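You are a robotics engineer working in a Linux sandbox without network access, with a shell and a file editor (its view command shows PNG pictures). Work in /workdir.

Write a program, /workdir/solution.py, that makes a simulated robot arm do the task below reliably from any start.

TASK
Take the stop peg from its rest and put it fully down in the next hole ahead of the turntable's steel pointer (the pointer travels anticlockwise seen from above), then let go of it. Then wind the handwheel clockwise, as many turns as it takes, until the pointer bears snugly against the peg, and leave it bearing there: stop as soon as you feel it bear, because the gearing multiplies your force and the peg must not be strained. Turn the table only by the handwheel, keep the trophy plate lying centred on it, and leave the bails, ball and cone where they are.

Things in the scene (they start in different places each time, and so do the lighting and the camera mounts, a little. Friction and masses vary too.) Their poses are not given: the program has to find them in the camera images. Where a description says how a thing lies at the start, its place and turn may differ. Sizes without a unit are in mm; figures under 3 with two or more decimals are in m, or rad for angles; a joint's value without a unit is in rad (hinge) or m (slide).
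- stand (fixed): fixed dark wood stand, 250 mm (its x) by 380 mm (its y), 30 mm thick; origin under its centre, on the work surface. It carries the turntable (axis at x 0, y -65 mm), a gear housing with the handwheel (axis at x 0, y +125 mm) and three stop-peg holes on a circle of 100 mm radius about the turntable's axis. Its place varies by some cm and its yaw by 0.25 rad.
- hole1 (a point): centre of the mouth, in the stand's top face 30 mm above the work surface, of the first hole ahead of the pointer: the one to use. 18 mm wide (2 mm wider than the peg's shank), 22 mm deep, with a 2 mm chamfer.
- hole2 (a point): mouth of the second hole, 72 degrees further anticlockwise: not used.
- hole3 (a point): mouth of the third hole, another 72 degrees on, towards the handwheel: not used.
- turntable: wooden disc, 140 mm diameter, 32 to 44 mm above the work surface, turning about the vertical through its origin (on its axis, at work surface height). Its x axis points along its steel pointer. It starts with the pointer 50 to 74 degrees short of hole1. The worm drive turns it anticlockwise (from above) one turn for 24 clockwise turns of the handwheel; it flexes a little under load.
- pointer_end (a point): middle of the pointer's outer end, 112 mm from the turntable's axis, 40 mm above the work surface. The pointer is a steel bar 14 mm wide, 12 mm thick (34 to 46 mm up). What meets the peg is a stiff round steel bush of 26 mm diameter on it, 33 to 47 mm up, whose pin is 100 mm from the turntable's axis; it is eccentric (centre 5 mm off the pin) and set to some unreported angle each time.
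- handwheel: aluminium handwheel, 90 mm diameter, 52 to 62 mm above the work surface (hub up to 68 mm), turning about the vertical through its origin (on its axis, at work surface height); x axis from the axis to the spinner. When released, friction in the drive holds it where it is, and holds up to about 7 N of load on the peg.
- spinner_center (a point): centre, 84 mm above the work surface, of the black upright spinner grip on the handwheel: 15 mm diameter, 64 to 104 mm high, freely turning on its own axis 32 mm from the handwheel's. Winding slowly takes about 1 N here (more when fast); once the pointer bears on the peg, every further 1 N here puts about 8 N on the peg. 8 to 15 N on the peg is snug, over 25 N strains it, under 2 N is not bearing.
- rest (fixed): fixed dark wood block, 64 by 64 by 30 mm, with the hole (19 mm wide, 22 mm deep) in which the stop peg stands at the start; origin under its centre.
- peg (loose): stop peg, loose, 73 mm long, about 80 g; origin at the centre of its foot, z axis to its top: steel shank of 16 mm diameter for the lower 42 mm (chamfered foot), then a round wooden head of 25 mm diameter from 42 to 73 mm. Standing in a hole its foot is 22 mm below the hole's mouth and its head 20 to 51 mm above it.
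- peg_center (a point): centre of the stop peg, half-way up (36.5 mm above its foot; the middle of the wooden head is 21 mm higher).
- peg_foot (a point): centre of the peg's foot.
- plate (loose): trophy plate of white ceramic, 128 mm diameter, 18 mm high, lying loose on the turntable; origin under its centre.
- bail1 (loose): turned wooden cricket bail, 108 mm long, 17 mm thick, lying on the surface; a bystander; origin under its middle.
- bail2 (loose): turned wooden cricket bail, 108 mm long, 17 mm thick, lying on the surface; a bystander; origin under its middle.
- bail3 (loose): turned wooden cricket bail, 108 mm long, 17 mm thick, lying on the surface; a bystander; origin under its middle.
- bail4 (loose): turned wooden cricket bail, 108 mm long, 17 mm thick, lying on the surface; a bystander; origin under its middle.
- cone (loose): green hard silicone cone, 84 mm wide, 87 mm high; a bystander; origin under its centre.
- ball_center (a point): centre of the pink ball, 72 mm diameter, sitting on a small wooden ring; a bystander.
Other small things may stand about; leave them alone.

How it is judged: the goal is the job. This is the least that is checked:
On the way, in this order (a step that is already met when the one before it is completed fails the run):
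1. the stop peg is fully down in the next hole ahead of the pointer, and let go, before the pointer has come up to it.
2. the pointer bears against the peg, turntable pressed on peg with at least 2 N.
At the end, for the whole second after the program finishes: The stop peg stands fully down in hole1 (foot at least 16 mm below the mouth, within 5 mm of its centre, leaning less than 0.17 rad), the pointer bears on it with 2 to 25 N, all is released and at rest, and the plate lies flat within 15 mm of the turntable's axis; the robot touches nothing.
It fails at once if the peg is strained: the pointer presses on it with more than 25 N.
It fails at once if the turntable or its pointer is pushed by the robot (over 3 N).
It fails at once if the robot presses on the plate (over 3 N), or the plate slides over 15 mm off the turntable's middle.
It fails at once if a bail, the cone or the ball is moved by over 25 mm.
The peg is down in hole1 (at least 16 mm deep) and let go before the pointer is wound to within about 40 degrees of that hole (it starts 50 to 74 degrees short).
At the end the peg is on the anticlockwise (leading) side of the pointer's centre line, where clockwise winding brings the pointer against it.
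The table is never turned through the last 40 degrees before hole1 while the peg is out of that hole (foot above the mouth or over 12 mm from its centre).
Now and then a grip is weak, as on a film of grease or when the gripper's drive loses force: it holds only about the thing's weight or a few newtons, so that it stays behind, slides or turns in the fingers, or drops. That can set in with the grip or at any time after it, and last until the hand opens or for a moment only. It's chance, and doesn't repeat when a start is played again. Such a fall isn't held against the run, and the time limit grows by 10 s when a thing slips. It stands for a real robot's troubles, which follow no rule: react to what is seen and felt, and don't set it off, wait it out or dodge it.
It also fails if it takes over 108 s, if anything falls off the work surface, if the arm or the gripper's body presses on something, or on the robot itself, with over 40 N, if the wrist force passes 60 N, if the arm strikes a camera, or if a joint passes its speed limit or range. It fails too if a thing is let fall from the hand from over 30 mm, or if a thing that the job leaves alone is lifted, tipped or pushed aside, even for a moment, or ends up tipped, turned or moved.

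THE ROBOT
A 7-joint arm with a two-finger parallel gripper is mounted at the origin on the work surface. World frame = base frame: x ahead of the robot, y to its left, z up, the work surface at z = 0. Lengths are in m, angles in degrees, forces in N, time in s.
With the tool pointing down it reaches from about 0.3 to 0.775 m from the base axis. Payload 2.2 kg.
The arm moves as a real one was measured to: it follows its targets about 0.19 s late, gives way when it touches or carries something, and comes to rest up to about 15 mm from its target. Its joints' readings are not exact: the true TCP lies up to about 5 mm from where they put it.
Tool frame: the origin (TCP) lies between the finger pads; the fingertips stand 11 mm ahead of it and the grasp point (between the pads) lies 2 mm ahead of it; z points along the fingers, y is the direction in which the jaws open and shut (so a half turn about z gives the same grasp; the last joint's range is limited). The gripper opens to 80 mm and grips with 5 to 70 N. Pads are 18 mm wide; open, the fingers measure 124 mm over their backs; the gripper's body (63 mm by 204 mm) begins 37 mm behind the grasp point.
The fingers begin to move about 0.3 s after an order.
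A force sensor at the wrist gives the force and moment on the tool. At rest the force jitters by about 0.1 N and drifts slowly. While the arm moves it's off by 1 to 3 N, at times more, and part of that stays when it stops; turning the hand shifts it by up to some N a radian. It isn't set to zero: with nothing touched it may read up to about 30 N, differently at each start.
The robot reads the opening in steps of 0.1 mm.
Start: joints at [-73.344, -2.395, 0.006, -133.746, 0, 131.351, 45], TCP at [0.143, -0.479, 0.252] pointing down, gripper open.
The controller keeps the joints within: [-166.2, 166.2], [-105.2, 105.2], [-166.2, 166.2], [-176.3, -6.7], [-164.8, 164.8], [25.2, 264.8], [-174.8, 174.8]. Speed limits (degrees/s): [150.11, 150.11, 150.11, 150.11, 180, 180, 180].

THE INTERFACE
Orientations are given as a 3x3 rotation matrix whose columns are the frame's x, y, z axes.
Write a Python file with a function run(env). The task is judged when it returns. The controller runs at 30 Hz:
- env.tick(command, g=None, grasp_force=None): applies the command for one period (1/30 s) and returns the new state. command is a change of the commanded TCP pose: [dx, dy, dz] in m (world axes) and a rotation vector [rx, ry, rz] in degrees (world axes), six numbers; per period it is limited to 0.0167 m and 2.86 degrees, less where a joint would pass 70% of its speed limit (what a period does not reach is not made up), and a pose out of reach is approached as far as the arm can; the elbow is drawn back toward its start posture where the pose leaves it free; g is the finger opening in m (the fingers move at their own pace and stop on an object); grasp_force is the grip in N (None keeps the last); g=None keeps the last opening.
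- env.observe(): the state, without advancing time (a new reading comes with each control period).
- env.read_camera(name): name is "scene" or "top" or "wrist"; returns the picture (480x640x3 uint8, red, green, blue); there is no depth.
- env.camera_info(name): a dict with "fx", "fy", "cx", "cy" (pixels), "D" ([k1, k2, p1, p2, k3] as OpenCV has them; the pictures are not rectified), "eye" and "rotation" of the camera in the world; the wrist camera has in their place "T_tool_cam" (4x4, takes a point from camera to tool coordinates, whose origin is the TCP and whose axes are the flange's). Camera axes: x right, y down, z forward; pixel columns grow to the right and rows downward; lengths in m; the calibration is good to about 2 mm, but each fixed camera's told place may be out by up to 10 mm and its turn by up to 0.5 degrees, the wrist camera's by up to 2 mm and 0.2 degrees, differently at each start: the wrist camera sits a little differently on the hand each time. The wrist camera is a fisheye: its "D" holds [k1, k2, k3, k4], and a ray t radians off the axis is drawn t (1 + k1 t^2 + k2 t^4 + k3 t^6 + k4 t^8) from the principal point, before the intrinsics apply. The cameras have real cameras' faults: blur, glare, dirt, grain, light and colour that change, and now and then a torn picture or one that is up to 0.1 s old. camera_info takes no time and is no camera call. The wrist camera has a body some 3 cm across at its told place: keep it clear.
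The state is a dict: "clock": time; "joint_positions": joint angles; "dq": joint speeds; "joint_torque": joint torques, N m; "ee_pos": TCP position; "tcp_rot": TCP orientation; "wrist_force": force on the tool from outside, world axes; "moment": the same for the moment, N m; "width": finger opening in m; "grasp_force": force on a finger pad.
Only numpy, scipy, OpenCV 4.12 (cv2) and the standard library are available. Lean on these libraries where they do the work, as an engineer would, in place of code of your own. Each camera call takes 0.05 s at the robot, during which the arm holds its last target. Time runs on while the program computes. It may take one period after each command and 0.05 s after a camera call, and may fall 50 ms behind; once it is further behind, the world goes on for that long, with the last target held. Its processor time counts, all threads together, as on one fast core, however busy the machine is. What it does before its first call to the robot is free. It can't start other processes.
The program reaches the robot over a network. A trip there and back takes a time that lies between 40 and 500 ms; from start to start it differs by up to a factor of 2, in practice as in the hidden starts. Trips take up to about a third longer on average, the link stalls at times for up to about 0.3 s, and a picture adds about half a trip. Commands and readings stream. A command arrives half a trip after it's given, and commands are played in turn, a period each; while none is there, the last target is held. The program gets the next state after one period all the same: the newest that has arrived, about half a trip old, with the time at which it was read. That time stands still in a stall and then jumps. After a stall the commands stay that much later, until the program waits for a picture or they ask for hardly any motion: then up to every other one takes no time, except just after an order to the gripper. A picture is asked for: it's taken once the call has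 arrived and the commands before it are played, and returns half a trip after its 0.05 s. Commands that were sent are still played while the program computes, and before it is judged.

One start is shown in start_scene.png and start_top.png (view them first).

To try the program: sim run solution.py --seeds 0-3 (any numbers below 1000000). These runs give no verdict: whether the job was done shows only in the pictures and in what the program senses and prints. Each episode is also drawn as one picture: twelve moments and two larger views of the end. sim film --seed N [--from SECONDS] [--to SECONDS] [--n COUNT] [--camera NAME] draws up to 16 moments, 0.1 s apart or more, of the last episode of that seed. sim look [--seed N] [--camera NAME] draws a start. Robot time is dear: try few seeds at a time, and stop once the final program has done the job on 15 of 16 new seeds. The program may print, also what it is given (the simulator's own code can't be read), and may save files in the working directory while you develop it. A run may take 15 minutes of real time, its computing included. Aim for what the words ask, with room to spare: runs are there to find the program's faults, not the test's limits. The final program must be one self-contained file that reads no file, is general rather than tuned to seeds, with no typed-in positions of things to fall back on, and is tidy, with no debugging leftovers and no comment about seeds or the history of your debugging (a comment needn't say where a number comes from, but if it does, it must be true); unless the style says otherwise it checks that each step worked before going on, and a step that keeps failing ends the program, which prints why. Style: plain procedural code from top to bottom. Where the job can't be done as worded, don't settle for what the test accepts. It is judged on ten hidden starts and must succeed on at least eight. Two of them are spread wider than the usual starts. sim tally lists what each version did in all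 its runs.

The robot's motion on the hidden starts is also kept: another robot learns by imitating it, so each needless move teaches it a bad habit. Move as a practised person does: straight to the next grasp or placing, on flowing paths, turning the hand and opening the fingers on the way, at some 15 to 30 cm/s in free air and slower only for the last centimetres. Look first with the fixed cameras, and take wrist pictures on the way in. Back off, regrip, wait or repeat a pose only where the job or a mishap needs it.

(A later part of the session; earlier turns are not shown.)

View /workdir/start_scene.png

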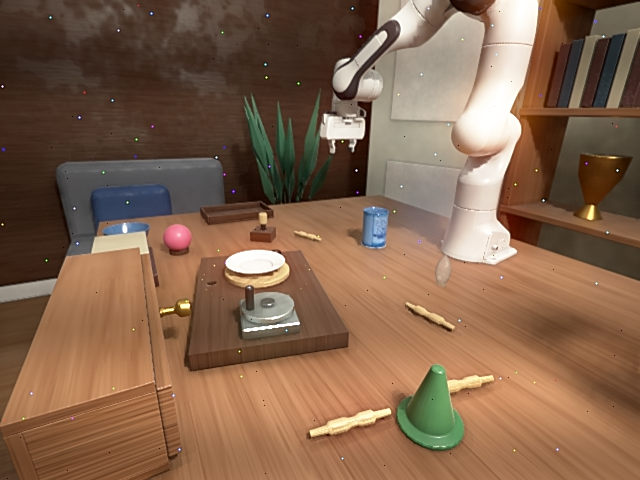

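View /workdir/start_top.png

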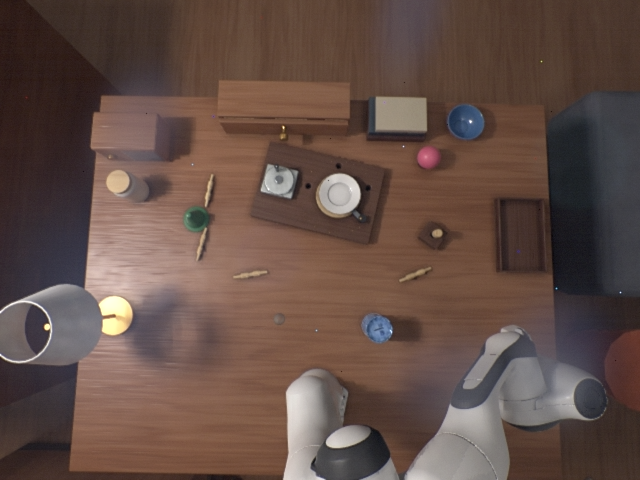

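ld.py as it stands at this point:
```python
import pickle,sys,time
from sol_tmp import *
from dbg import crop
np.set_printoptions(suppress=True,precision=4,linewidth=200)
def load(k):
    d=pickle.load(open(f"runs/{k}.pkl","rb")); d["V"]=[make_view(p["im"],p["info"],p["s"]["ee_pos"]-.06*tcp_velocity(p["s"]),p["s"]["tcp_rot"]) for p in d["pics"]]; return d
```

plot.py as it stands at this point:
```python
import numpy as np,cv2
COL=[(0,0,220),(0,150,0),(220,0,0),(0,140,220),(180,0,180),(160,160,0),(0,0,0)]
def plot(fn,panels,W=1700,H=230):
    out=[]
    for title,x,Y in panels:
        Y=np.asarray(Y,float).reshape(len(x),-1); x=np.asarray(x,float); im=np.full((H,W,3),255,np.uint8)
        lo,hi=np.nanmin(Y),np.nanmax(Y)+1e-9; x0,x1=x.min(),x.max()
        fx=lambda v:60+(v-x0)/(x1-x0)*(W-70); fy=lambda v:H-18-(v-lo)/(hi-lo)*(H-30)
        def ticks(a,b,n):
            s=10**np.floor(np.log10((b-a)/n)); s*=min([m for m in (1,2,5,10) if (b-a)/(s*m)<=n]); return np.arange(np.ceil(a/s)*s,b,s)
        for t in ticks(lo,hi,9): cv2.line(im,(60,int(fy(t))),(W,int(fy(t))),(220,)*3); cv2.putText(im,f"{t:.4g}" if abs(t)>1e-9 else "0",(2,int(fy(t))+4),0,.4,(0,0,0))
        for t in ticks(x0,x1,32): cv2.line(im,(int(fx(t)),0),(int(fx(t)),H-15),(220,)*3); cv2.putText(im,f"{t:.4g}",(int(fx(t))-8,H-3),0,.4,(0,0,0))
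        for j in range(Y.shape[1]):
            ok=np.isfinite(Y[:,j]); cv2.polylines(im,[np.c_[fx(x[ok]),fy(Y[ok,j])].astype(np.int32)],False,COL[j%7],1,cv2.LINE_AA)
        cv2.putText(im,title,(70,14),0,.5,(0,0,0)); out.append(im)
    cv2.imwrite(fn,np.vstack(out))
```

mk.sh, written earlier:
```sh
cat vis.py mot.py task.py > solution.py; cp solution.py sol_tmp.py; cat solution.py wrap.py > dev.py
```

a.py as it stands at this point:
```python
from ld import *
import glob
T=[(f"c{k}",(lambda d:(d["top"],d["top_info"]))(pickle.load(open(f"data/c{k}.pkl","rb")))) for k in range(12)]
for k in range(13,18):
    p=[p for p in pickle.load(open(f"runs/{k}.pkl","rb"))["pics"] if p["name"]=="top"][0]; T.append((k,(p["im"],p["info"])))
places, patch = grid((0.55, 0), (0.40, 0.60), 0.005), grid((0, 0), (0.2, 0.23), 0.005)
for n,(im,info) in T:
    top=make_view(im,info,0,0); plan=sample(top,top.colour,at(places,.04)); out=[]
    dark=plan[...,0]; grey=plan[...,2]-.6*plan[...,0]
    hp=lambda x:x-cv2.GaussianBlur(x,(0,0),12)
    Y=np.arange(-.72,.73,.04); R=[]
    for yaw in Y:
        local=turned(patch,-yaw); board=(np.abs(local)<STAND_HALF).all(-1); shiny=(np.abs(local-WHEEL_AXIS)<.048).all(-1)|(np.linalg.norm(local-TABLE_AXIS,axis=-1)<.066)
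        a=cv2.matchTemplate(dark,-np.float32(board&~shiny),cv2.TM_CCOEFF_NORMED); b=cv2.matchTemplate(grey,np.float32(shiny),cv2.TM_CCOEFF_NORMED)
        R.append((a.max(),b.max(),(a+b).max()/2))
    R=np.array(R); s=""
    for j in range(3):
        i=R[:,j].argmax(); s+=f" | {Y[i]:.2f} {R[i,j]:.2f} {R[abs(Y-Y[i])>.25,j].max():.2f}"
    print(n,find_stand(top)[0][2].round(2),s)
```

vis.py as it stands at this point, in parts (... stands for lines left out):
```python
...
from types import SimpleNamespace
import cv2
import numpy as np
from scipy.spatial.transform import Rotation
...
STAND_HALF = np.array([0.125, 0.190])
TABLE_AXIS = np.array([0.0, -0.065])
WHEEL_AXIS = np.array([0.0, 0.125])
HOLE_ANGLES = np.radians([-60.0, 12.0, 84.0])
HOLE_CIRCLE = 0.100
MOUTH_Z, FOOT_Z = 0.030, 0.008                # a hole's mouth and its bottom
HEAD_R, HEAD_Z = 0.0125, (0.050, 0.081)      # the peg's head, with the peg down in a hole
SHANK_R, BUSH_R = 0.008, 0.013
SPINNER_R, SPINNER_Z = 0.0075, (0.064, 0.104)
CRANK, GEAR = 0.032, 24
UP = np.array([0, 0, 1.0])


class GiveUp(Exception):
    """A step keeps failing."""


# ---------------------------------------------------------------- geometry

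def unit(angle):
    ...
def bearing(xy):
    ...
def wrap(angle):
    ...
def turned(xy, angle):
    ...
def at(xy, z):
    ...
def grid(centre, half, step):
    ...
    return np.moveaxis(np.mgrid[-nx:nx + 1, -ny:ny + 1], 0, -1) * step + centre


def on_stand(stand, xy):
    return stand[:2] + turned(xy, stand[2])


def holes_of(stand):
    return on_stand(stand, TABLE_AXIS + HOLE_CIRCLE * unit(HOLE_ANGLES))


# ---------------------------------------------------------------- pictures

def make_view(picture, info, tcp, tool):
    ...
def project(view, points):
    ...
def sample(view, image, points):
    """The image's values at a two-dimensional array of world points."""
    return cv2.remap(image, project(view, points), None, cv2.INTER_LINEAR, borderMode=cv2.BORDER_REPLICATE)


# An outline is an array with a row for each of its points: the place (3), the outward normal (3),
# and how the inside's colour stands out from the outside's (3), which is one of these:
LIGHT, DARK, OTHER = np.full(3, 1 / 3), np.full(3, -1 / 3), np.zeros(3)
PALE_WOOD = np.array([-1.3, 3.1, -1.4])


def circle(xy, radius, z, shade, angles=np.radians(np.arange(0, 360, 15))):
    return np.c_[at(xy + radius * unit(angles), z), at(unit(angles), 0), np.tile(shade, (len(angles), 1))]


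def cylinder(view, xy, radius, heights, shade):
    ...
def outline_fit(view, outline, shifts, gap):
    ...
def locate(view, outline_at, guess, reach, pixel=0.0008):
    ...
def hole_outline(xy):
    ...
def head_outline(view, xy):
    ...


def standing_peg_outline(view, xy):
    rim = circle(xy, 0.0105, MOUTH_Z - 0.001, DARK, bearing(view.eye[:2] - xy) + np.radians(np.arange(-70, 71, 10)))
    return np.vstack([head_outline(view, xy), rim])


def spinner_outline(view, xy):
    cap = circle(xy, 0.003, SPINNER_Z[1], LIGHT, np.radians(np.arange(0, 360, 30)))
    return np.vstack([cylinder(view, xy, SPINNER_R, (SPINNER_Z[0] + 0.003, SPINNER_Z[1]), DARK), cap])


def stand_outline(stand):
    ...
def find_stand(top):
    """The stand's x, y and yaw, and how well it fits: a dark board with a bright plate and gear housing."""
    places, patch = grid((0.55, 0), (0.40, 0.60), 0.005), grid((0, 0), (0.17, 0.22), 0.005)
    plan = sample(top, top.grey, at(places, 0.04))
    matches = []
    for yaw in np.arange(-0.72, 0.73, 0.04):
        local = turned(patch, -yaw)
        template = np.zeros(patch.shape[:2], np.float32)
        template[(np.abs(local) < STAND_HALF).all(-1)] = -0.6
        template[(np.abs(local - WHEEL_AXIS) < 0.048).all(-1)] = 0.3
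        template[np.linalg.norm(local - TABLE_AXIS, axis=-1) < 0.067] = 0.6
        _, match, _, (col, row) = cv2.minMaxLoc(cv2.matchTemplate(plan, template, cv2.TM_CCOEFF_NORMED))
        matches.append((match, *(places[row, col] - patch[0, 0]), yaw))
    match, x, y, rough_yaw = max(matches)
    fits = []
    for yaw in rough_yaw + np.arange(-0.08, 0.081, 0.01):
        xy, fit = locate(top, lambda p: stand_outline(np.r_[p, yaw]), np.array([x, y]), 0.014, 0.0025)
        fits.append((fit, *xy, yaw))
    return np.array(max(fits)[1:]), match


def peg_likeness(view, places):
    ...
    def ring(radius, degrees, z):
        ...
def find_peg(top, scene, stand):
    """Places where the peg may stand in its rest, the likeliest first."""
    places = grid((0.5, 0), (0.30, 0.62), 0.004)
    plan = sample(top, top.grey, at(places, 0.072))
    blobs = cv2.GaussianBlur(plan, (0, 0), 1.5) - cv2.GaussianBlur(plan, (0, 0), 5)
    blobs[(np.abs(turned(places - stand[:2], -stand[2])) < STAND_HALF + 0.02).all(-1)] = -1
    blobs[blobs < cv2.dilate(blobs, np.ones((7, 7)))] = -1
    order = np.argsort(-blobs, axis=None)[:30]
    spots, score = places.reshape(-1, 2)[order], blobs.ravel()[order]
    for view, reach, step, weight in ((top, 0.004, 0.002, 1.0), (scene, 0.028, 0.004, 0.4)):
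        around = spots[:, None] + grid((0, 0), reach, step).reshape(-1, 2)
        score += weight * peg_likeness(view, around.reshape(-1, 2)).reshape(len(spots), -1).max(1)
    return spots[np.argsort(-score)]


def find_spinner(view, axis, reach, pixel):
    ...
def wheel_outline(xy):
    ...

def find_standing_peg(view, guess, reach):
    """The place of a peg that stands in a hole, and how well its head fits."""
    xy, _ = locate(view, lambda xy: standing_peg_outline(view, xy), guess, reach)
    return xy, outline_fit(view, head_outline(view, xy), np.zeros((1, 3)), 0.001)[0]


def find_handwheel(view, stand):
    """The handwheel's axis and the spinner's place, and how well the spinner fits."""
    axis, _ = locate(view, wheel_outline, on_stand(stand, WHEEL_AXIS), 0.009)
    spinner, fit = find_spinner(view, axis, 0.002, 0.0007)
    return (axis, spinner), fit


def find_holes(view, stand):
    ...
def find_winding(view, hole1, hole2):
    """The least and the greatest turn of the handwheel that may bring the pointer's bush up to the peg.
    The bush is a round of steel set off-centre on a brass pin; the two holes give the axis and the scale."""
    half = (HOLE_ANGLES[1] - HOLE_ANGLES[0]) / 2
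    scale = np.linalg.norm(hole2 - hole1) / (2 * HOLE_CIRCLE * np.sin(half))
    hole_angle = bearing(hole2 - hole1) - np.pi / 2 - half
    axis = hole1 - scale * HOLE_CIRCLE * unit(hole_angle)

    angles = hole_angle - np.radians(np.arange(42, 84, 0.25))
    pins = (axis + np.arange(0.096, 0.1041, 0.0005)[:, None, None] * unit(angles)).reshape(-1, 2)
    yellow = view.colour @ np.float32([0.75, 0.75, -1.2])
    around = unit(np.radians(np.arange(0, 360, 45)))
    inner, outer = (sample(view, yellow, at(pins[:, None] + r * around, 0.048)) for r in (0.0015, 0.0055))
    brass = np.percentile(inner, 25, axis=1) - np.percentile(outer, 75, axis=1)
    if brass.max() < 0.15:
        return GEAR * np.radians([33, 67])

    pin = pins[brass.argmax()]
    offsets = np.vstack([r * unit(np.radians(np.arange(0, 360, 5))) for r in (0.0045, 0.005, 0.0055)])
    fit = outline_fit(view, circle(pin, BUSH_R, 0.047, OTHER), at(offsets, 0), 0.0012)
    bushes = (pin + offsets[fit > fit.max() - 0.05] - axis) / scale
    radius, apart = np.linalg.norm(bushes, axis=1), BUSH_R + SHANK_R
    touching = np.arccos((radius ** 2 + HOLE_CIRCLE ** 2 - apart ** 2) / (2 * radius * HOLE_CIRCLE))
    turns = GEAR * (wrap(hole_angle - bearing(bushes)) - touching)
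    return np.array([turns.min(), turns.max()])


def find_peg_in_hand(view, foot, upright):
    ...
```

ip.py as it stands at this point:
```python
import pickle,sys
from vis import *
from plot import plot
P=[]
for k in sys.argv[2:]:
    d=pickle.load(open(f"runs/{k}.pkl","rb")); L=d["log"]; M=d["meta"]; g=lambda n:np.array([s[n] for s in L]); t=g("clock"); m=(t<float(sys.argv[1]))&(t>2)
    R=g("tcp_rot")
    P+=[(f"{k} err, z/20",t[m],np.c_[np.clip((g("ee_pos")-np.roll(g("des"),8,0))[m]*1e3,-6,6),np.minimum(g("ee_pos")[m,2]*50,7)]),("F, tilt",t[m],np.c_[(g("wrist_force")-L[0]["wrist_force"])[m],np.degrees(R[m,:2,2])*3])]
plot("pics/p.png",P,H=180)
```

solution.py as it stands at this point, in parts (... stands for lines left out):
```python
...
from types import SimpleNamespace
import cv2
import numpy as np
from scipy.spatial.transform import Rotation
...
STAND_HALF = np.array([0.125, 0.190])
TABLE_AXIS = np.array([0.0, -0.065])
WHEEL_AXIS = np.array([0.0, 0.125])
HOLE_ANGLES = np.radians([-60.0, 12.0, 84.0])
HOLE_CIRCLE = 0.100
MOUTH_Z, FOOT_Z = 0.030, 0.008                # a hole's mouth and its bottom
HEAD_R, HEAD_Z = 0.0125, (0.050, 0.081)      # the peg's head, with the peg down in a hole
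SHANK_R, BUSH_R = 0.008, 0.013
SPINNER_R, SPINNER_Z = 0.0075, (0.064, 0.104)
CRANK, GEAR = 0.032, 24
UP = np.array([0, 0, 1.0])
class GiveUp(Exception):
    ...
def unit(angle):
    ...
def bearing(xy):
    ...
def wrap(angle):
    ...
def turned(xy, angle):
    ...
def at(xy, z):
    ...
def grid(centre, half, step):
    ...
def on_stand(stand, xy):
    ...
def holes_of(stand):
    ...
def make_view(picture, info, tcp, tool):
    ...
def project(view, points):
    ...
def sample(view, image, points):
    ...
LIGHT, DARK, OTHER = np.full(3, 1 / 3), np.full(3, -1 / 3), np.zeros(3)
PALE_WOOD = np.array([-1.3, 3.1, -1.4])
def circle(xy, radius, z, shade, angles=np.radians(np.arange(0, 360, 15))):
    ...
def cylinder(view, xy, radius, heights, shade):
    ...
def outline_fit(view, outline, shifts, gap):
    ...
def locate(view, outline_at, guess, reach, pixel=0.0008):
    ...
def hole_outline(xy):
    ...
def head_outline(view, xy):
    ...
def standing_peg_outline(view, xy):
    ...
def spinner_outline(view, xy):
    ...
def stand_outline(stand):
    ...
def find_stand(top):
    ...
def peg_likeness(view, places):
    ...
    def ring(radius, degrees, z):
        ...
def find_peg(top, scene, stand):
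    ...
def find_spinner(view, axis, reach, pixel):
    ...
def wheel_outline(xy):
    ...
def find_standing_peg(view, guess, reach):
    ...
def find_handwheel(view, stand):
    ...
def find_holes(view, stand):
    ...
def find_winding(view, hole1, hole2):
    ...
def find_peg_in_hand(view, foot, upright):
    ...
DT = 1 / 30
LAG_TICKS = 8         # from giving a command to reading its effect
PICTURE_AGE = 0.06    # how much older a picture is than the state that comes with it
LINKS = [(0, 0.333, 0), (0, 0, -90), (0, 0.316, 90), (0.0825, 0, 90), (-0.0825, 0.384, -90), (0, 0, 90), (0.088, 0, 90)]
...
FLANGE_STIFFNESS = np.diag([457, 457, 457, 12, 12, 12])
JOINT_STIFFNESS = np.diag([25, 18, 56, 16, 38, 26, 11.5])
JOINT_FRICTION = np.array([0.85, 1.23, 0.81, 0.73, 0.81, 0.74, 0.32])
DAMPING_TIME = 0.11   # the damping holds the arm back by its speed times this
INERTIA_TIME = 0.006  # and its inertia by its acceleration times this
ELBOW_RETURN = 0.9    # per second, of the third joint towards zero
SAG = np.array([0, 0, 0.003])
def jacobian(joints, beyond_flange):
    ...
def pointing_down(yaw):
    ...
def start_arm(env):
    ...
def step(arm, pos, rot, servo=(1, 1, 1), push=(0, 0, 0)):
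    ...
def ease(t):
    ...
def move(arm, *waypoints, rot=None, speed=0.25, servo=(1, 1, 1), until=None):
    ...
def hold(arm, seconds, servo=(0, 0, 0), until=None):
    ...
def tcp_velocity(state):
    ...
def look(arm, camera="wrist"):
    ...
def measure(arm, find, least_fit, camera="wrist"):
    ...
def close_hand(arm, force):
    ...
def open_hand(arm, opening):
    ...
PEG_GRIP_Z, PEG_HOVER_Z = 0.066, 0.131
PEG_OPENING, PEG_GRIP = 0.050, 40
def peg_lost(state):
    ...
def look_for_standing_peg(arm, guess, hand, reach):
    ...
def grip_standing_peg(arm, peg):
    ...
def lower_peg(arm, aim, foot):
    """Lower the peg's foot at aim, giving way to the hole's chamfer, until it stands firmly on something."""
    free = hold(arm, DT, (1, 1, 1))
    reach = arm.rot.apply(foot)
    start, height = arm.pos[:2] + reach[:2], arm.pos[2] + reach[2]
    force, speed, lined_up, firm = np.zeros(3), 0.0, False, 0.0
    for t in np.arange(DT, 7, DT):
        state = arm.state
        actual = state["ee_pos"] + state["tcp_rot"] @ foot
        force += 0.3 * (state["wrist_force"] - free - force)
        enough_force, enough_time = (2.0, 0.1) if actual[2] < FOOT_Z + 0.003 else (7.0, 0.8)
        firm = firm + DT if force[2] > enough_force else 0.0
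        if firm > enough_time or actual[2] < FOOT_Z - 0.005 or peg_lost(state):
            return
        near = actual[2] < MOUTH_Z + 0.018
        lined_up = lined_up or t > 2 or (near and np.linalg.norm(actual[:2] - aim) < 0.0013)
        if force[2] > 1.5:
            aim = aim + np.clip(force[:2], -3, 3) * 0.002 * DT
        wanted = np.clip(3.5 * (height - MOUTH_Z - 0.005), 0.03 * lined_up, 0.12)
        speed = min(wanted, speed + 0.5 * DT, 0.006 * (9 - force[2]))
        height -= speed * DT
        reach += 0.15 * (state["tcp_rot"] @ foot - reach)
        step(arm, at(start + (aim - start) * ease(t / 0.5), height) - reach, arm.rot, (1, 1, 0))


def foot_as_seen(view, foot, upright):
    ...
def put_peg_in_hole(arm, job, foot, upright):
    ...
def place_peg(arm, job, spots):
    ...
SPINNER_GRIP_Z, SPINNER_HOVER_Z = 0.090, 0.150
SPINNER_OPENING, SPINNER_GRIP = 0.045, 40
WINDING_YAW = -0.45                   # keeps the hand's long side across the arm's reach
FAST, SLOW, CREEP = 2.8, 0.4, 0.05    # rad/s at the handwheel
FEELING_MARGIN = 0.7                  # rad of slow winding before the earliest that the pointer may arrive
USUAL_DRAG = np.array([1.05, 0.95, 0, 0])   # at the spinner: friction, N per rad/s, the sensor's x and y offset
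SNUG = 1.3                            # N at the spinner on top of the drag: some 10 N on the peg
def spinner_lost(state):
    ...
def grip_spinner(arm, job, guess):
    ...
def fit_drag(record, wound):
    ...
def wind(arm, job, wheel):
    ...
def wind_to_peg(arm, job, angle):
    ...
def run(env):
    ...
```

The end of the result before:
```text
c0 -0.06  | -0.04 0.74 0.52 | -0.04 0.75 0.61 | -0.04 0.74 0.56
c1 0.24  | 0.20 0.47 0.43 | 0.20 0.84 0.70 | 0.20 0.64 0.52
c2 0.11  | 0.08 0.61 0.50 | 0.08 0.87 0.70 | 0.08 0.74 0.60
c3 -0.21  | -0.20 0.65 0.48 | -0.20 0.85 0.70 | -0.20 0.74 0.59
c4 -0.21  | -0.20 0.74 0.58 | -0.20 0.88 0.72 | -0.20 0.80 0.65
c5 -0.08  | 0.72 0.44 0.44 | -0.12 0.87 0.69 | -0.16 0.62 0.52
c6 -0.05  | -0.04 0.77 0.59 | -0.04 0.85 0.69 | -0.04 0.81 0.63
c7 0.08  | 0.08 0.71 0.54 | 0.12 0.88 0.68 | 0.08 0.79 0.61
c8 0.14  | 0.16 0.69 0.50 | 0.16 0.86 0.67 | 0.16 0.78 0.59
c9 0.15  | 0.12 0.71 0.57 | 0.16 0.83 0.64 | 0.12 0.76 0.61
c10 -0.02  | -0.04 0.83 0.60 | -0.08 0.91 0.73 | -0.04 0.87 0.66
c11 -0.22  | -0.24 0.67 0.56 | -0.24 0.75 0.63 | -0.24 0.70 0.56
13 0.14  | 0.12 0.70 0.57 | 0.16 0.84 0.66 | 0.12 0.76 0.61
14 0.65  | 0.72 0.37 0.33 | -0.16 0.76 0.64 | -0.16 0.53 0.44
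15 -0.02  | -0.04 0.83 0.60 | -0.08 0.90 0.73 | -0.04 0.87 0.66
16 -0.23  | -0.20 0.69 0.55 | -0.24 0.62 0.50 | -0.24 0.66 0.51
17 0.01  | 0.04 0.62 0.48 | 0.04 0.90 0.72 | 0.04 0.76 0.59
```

```bash
cd /workdir; python3 - <<'E'
s=open("vis.py").read()
a=s.index("    places, patch = grid((0.55"); b=s.index("    match, x, y, rough_yaw")
s=s[:a]+'''    places, patch = grid((0.55, 0), (0.40, 0.60), 0.005), grid((0, 0), (0.20, 0.23), 0.005)
    red, _, blue = cv2.split(sample(top, top.colour, at(places, 0.04)))
    matches = []
    for yaw in np.arange(-0.72, 0.73, 0.04):
        local = turned(patch, -yaw)
        pale = (np.abs(local - WHEEL_AXIS) < 0.048).all(-1) | (np.linalg.norm(local - TABLE_AXIS, axis=-1) < 0.066)
        board = (np.abs(local) < STAND_HALF).all(-1) & ~pale
        match = (0.75 * cv2.matchTemplate(blue - 0.6 * red, np.float32(pale), cv2.TM_CCOEFF_NORMED)
                 + 0.25 * cv2.matchTemplate(-red, np.float32(board), cv2.TM_CCOEFF_NORMED))
        _, best, _, (col, row) = cv2.minMaxLoc(match)
        matches.append((best, *(places[row, col] - patch[0, 0]), yaw))
'''+s[b:]
s=s.replace("a dark board with a bright plate and gear housing","a dark board with a pale plate and gear housing")
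open("vis.py","w").write(s)
E
sh mk.sh; cat > a.py <<'E'
from ld import *
from plot import plot
import time
P=[]
for k in range(18):
    d=load(k); L=d["log"]; g=lambda n:np.array([s[n] for s in L]); t=g("clock"); gf=g("grasp_force"); sh=np.array([s["g"]==0 for s in L])
    dips=[t[i] for i in range(6,len(L)) if sh[i] and gf[i]<.6*gf[i-6:i].max()]
    top=[v for v,p in zip(d["V"],d["pics"]) if p["name"]=="top"][0]; t0=time.process_time(); st,m=find_stand(top)
    print(k,dips[:3],st,round(m,2),round(time.process_time()-t0,2))
    if k in (11,16,17,12):
        m=(t>7)&(t<13); P.append((f"{k} F, z/10",t[m],np.c_[(g("wrist_force")-L[0]["wrist_force"])[m],g("ee_pos")[m,2]*100]))
        P.append((f"{k} err",t[m],np.clip((g("ee_pos")-np.roll(g("des"),8,0))[m]*1e3,-6,6)))
plot("pics/p.png",P,H=180)
E
python3 a.py
```

View /workdir/pics/p.png

```text
0 [] [0.5606 0.0019 0.24  ] 0.74 0.38
1 [] [ 0.565   0.1031 -0.06  ] 0.75 0.37
2 [np.float64(5.0333)] [ 0.5944 -0.0181  0.11  ] 0.81 0.43
3 [] [ 0.6006  0.0275 -0.21  ] 0.84 0.48
4 [] [ 0.6025  0.0625 -0.21  ] 0.8 0.42
5 [np.float64(5.25), np.float64(5.5083), np.float64(5.5417)] [ 0.6031 -0.0394 -0.08  ] 0.74 0.4
6 [np.float64(5.5), np.float64(5.5333), np.float64(5.5667)] [ 0.5944 -0.0181  0.11  ] 0.81 0.44
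7 [] [ 0.6006  0.0275 -0.21  ] 0.84 0.46
8 [] [ 0.6025  0.0625 -0.21  ] 0.8 0.47
9 [np.float64(5.1583)] [ 0.6031 -0.0394 -0.08  ] 0.74 0.38
10 [] [ 0.535  -0.1262  0.08  ] 0.83 0.37
11 [np.float64(6.3333)] [ 0.5181  0.0294 -0.05  ] 0.83 0.42
12 [] [0.5269 0.0325 0.14  ] 0.81 0.39
13 [] [0.5394 0.0144 0.14  ] 0.8 0.42
14 [np.float64(7.1083), np.float64(7.1417), np.float64(7.175)] [ 0.6275  0.0587 -0.18  ] 0.65 0.45
15 [] [ 0.5563 -0.1319 -0.02  ] 0.89 0.4
16 [] [ 0.54    0.0312 -0.23  ] 0.64 0.38
17 [] [0.4794 0.0725 0.01  ] 0.83 0.39
```

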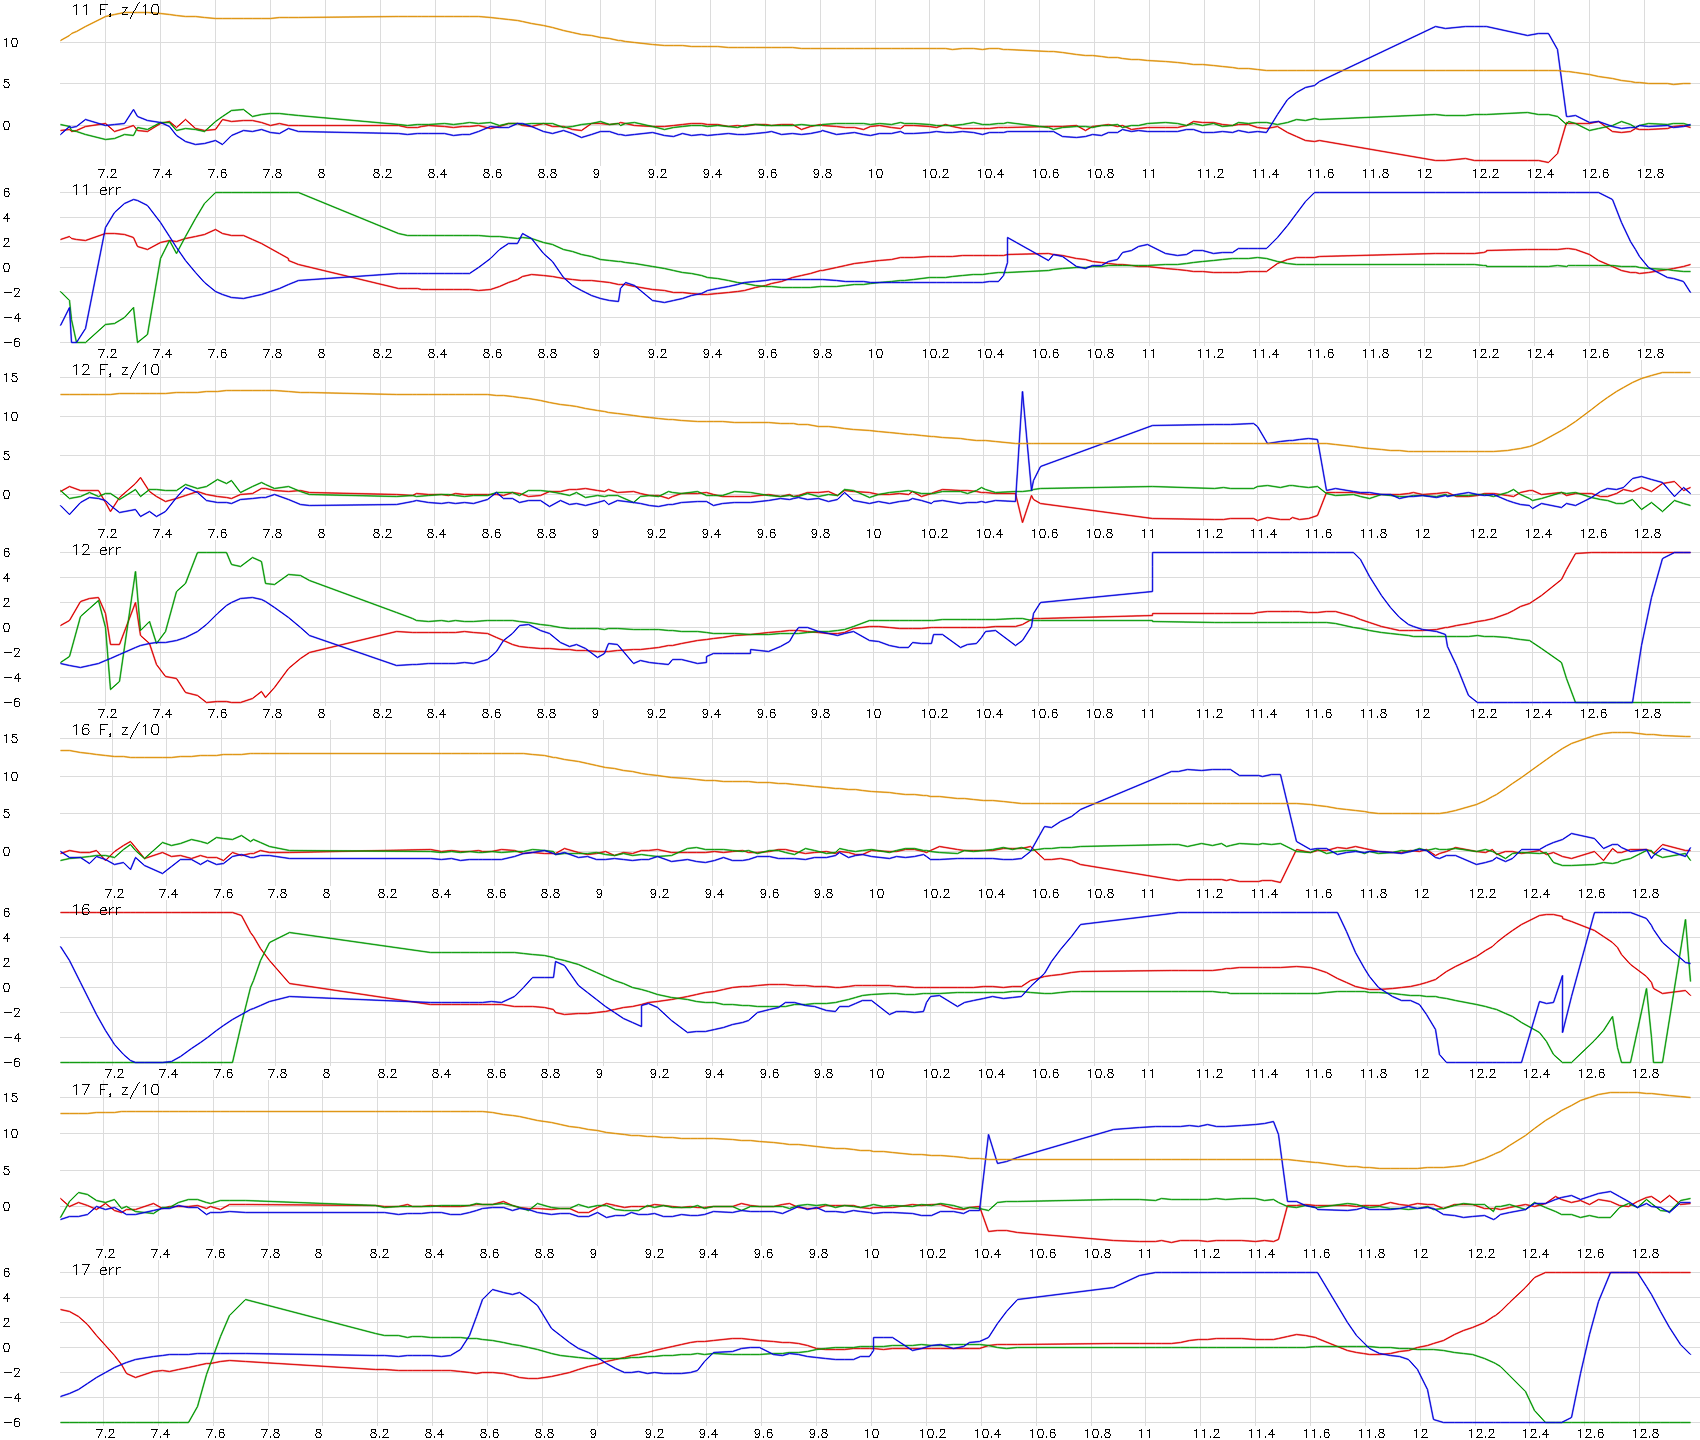

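```bash
cd /workdir; cat > a.py <<'E'
from ld import *
for k,a,b in ((5,5.1,6.0),(14,6.9,9),(11,6.2,6.6)):
    L=load(k)["log"]; print(k,[(round(float(s["clock"]),2),round(float(s["grasp_force"])),round(float(s["width"])*1e3,1)) for s in L if a<s["clock"]<b])
E
python3 a.py; sim film --seed 12 --from 5 --to 8.5 --n 8 --camera wrist
```

```text
5 [(5.11, 0, 40.0), (5.14, 0, 36.7), (5.17, 0, 34.2), (5.2, 0, 31.0), (5.22, 0, 29.4), (5.25, 0, 26.0), (5.31, 40, 24.1), (5.33, 40, 24.1), (5.34, 40, 24.1), (5.38, 40, 24.1), (5.43, 40, 24.1), (5.47, 30, 24.1), (5.51, 12, 24.5), (5.54, 10, 24.5), (5.57, 10, 24.5), (5.6, 10, 24.5), (5.63, 10, 24.5), (5.67, 10, 24.5), (5.7, 10, 24.5), (5.73, 10, 24.5), (5.78, 10, 24.5), (5.81, 10, 24.5), (5.84, 10, 24.5), (5.88, 10, 24.5), (5.91, 10, 24.5), (5.94, 10, 24.5), (5.97, 10, 24.5)]
14 [(6.91, 40, 24.1), (6.94, 40, 24.1), (6.97, 40, 24.1), (7.01, 28, 24.2), (7.03, 25, 24.3), (7.03, 25, 24.3), (7.11, 23, 24.3), (7.14, 23, 24.3), (7.17, 23, 24.3), (7.21, 23, 24.3), (7.23, 23, 24.3), (7.27, 23, 24.3), (7.3, 23, 24.3), (7.33, 23, 24.3), (7.36, 23, 24.3), (7.39, 23, 24.3), (7.43, 23, 24.3), (7.47, 23, 24.3), (7.5, 23, 24.3), (7.53, 23, 24.3), (7.58, 23, 24.3), (7.61, 23, 24.3), (7.64, 23, 24.3), (7.67, 23, 24.3), (7.71, 23, 24.3), (7.74, 23, 24.3), (7.78, 23, 24.3), (7.81, 23, 24.3), (7.84, 23, 24.3)]
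11 [(6.22, 0, 36.7), (6.27, 0, 31.9), (6.3, 1, 28.5), (6.33, 0, 25.2), (6.36, 40, 24.2), (6.39, 40, 24.1), (6.43, 40, 24.1), (6.47, 40, 24.1), (6.49, 40, 24.1), (6.53, 40, 24.1), (6.53, 40, 24.1), (6.57, 40, 24.1)]
picture: /workdir/pics/part_0_12.png
```

```bash
cd /workdir; python3 - <<'E'
s=open("task.py").read()
s=s.replace('''            return
        near =''','''            break
        near =''')
s=s.replace('''        speed = min(wanted, speed + 0.5 * DT, 0.006 * (9 - force[2]))
''','''        speed = min(wanted, speed + 0.5 * DT, 0.006 * (9 - force[2]), max(3 * (height - FOOT_Z + 0.003), 0.01))
''').replace('''arm.rot, (1, 1, 0))
''','''arm.rot, (1, 1, 0))
    arm.pos = at(arm.pos[:2], max(arm.pos[2], arm.state["ee_pos"][2] - 0.002))     # stop pressing
''')
open("task.py","w").write(s)
E
sh mk.sh; cat > drop.py <<'E'

def put_peg_in_hole(arm, job, foot, upright):
    p0=arm.pos.copy(); goal=holes_of(job.stand)[0]; frac=[.1,.35,.6,.8][int(p0[0]*1e4)%4]
    def f(s):
        if np.linalg.norm(arm.pos[:2]-p0[:2])>frac*np.linalg.norm(goal-p0[:2])-.0: arm.opening=.03
        return s["width"]>.027
    move(arm, at(arm.pos[:2], PEG_HOVER_Z), at(goal, PEG_HOVER_Z), until=f, speed=.12)
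    arm.opening=.05; print("frac",frac,arm.state["clock"])
    move(arm,at(arm.pos[:2],.2))
    for i in range(4): look(arm); hold(arm,.7)
    raise GiveUp("test")
E
cat solution.py drop.py wrap.py > dev.py; sim run dev.py --seeds 14-17
```

```text
seed 14: ran (14.52 s, 0.17 s of it while the program computed)
  peaks (forces smoothed over 0.04 s; joint_speed as a share of its limit): {'wrist_N': 1.79, 'joint_speed': 0.26}
  printed:
    frac 0.1 7.725
    Stopped: test.
    saved 19
seed 15: ran (14.67 s, 0.17 s of it while the program computed)
  peaks (forces smoothed over 0.04 s; joint_speed as a share of its limit): {'wrist_N': 1.68, 'joint_speed': 0.25}
  printed:
    frac 0.35 7.55
    Stopped: test.
    saved 20
seed 16: ran (13.26 s, 0.19 s of it while the program computed)
  peaks (forces smoothed over 0.04 s; joint_speed as a share of its limit): {'wrist_N': 1.8, 'joint_speed': 0.22}
  printed:
    frac 0.1 6.8417
    Stopped: test.
    saved 18
seed 17: ran (13.28 s, 0.17 s of it while the program computed)
  peaks (forces smoothed over 0.04 s; joint_speed as a share of its limit): {'wrist_N': 1.66, 'joint_speed': 0.21}
  printed:
    frac 0.1 6.8
    Stopped: test.
    saved 21
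seed 14 drawn, picture: /workdir/pics/film_37_14.png
seed 15 drawn, picture: /workdir/pics/film_37_15.png
seed 16 drawn, picture: /workdir/pics/film_37_16.png
seed 17 drawn, picture: /workdir/pics/film_37_17.png
4 run
```

```bash
cd /workdir; cat > a.py <<'E'
from ld import *
cv2.imwrite("pics/z.png",np.vstack([np.hstack([load(k)["pics"][i]["im"][60:420,80:560,::-1] for i in (3,4,5,6)]) for k in (18,19,20,21)]))
E
python3 a.py
```

View /workdir/pics/z.png

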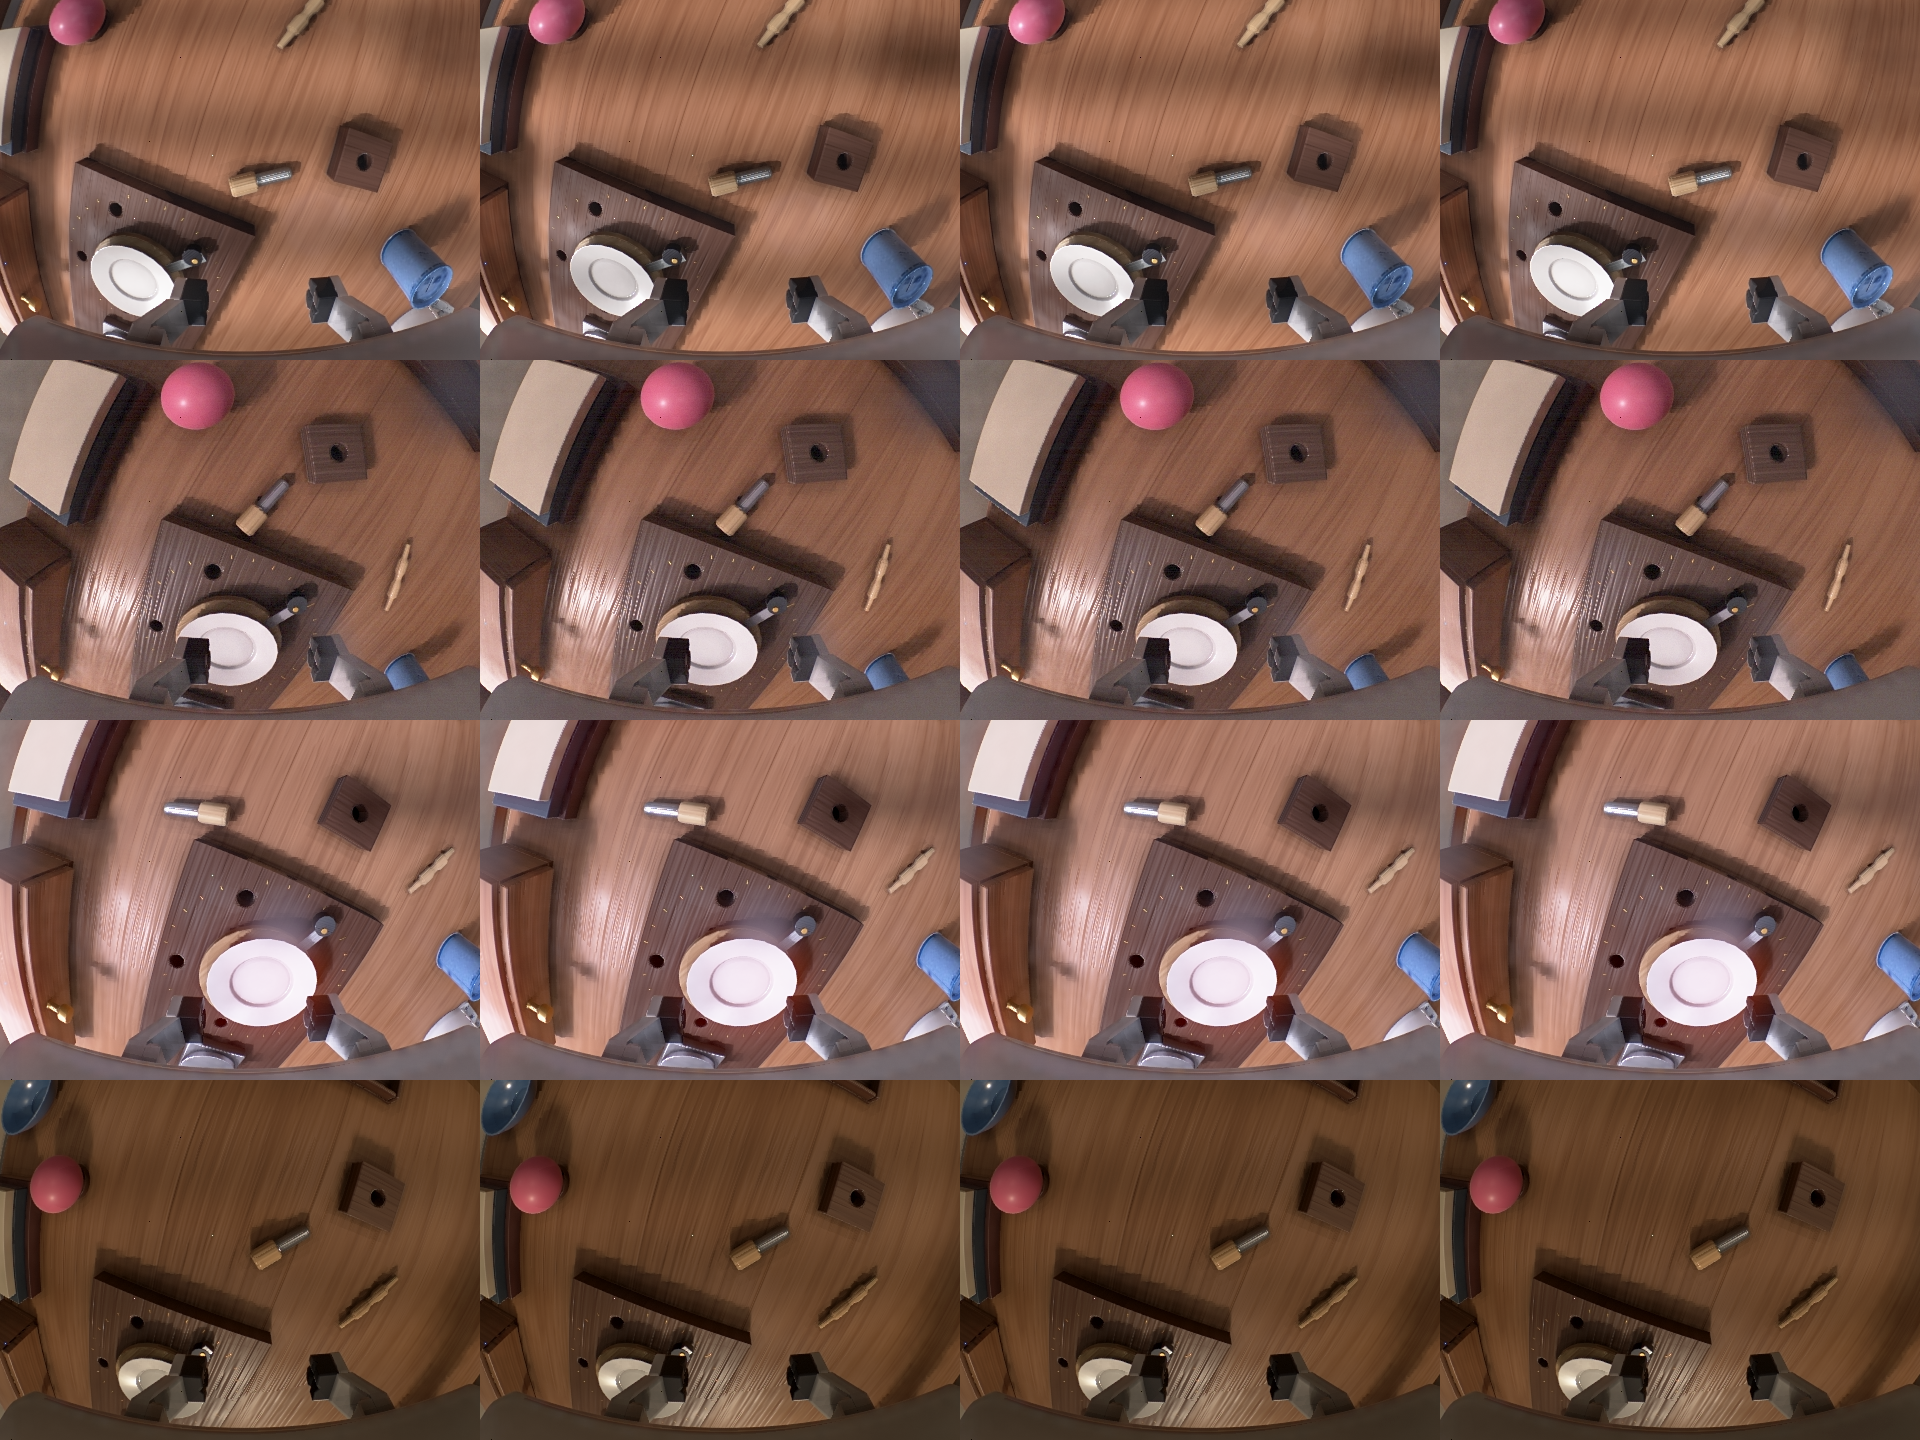

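```bash
cd /workdir; python3 - <<'E'
s=open("vis.py").read()
s=s.replace("PALE_WOOD = np.array([-1.3, 3.1, -1.4])","PALE_WOOD, STEEL = np.array([-1.3, 3.1, -1.4]), np.array([-1.0, 0, 1.0])")
s=s.replace("CRANK, GEAR = 0.032, 24\n","CRANK, GEAR = 0.032, 24\nHEAD_TO_FOOT = 0.0575                        # from the middle of the head\nANY_WINDING = GEAR * np.radians([33, 67])    # what the handwheel may have to be turned, from any start\n")
s=s.replace("        return GEAR * np.radians([33, 67])","        return ANY_WINDING")
s=s.replace('''def holes_of(''','''def over_stand(stand, xy, margin=0.0):
    return (np.abs(turned(xy - stand[:2], -stand[2])) < STAND_HALF + margin).all(-1)


def holes_of(''').replace("blobs[(np.abs(turned(places - stand[:2], -stand[2])) < STAND_HALF + 0.02).all(-1)] = -1","blobs[over_stand(stand, places, 0.02)] = -1")
s=s.replace('''def spinner_outline''','''def lying_peg_outline(xy, yaw, z):
    """A peg on its side, with the middle of its head at xy and z, and its head end towards yaw."""
    rows = [(u, side * HEAD_R, 0, side, *PALE_WOOD) for u in np.linspace(-0.013, 0.013, 7) for side in (-1, 1)]
    rows += [(end * 0.0155, v, end, 0, *PALE_WOOD) for v in np.linspace(-0.009, 0.009, 6) for end in (-1, 1)]
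    rows += [(u, side * SHANK_R, 0, side, *STEEL) for u in np.linspace(-0.055, -0.019, 8) for side in (-1, 1)]
    rows = np.array(rows)
    heights = z + 0.1 * rows[:, 0]     # it slopes down to its foot
    return np.c_[at(xy + turned(rows[:, :2], yaw), heights), at(turned(rows[:, 2:4], yaw), 0), rows[:, 4:]]


def spinner_outline''')
s=s.replace('''def find_handwheel''','''def find_lying_peg(view, stand, around, reach):
    """The head's place and the yaw of a peg that lies on the work surface or the stand, and how well it fits."""
    places = grid(around, reach + 0.02, 0.002)
    places = at(places, 0.014 + MOUTH_Z * over_stand(stand, places))
    plan = sample(view, view.colour @ np.float32(PALE_WOOD), places)
    blobs = cv2.GaussianBlur(plan, (0, 0), 3) - cv2.GaussianBlur(plan, (0, 0), 8)
    blobs[blobs < cv2.dilate(blobs, np.ones((9, 9)))] = -1
    shifts = at(grid((0, 0), 0.006, 0.002).reshape(-1, 2), 0)
    _, rough_yaw, x, y, z = max(
        (outline_fit(view, lying_peg_outline(spot[:2], yaw, spot[2]), shifts, 0.002).max(), yaw, *spot)
        for spot in places.reshape(-1, 3)[np.argsort(-blobs, axis=None)[:15]]
        for yaw in np.radians(np.arange(0, 360, 10)))
    fits = []
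    for yaw in rough_yaw + np.radians(np.arange(-8, 9, 2)):
        xy, fit = locate(view, lambda p: lying_peg_outline(p, yaw, z), np.array([x, y]), 0.007, 0.001)
        fits.append((fit, yaw, *xy))
    fit, yaw, x, y = max(fits)
    return (np.array([x, y, z]), yaw), fit


def find_handwheel''')
open("vis.py","w").write(s)
E
sh mk.sh; cat > a.py <<'E'
from ld import *
import time
T=[]
for k in (18,19,20,21):
    d=load(k); v=d["V"][4]; st,_=find_stand(d["V"][1]); c=d["log"][d["pics"][2]["k"]-1]["des"][:2]; st[:2]+=find_standing_peg(d["V"][2],c,.028)[0]-c
    t=time.process_time(); (p,y),f=find_lying_peg(v,st,d["pics"][4]["s"]["ee_pos"][:2],.2); print(p,y,f,time.process_time()-t, turned(p[:2]-st[:2],-st[2]),find_holes(v,st),holes_of(st)[0])
    T.append(crop(d["pics"][4]["im"],v,[lying_peg_outline(p[:2],y,p[2])],project))
    print("  none:",find_lying_peg(d["V"][2],st,c,.2)[1])
cv2.imwrite("pics/z.png",np.hstack(T))
E
python3 a.py
```

View /workdir/pics/z.png

```text
[ 0.4784 -0.1939  0.014 ] 0.5585053606381855 0.47442250709563716 0.7999774239999999 [-0.0905 -0.2387] ((array([ 0.6237, -0.12  ]), array([ 0.6801, -0.0197])), np.float64(0.7102835495271324)) [ 0.6238 -0.1154]
  none: 0.3679391743206843
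[ 0.6163 -0.2566  0.014 ] 1.3962634015954636 0.5704958308084761 0.8024034279999994 [ 0.0347 -0.2215] ((array([ 0.6258, -0.1845]), array([ 0.6565, -0.0721])), np.float64(0.7147724768509846)) [ 0.6203 -0.1852]
  none: 0.2351046920033142
[ 0.6538 -0.1989  0.014 ] 3.3161255787892263 0.49149434002341474 0.7933683670000002 [ 0.1221 -0.2284] ((array([ 0.5885, -0.1242]), array([ 0.6399, -0.0191])), np.float64(0.7038393616537442)) [ 0.5825 -0.1214]
  none: 0.3739608790635085
[ 0.4626 -0.3204  0.014 ] 0.8377580409572781 0.45449939772879716 0.48332536000000026 [-0.0753 -0.2955] ((array([ 0.5969, -0.1913]), array([ 0.6527, -0.0903])), np.float64(0.6997364628248602)) [ 0.5991 -0.187 ]
  none: 0.2782013422953663
```

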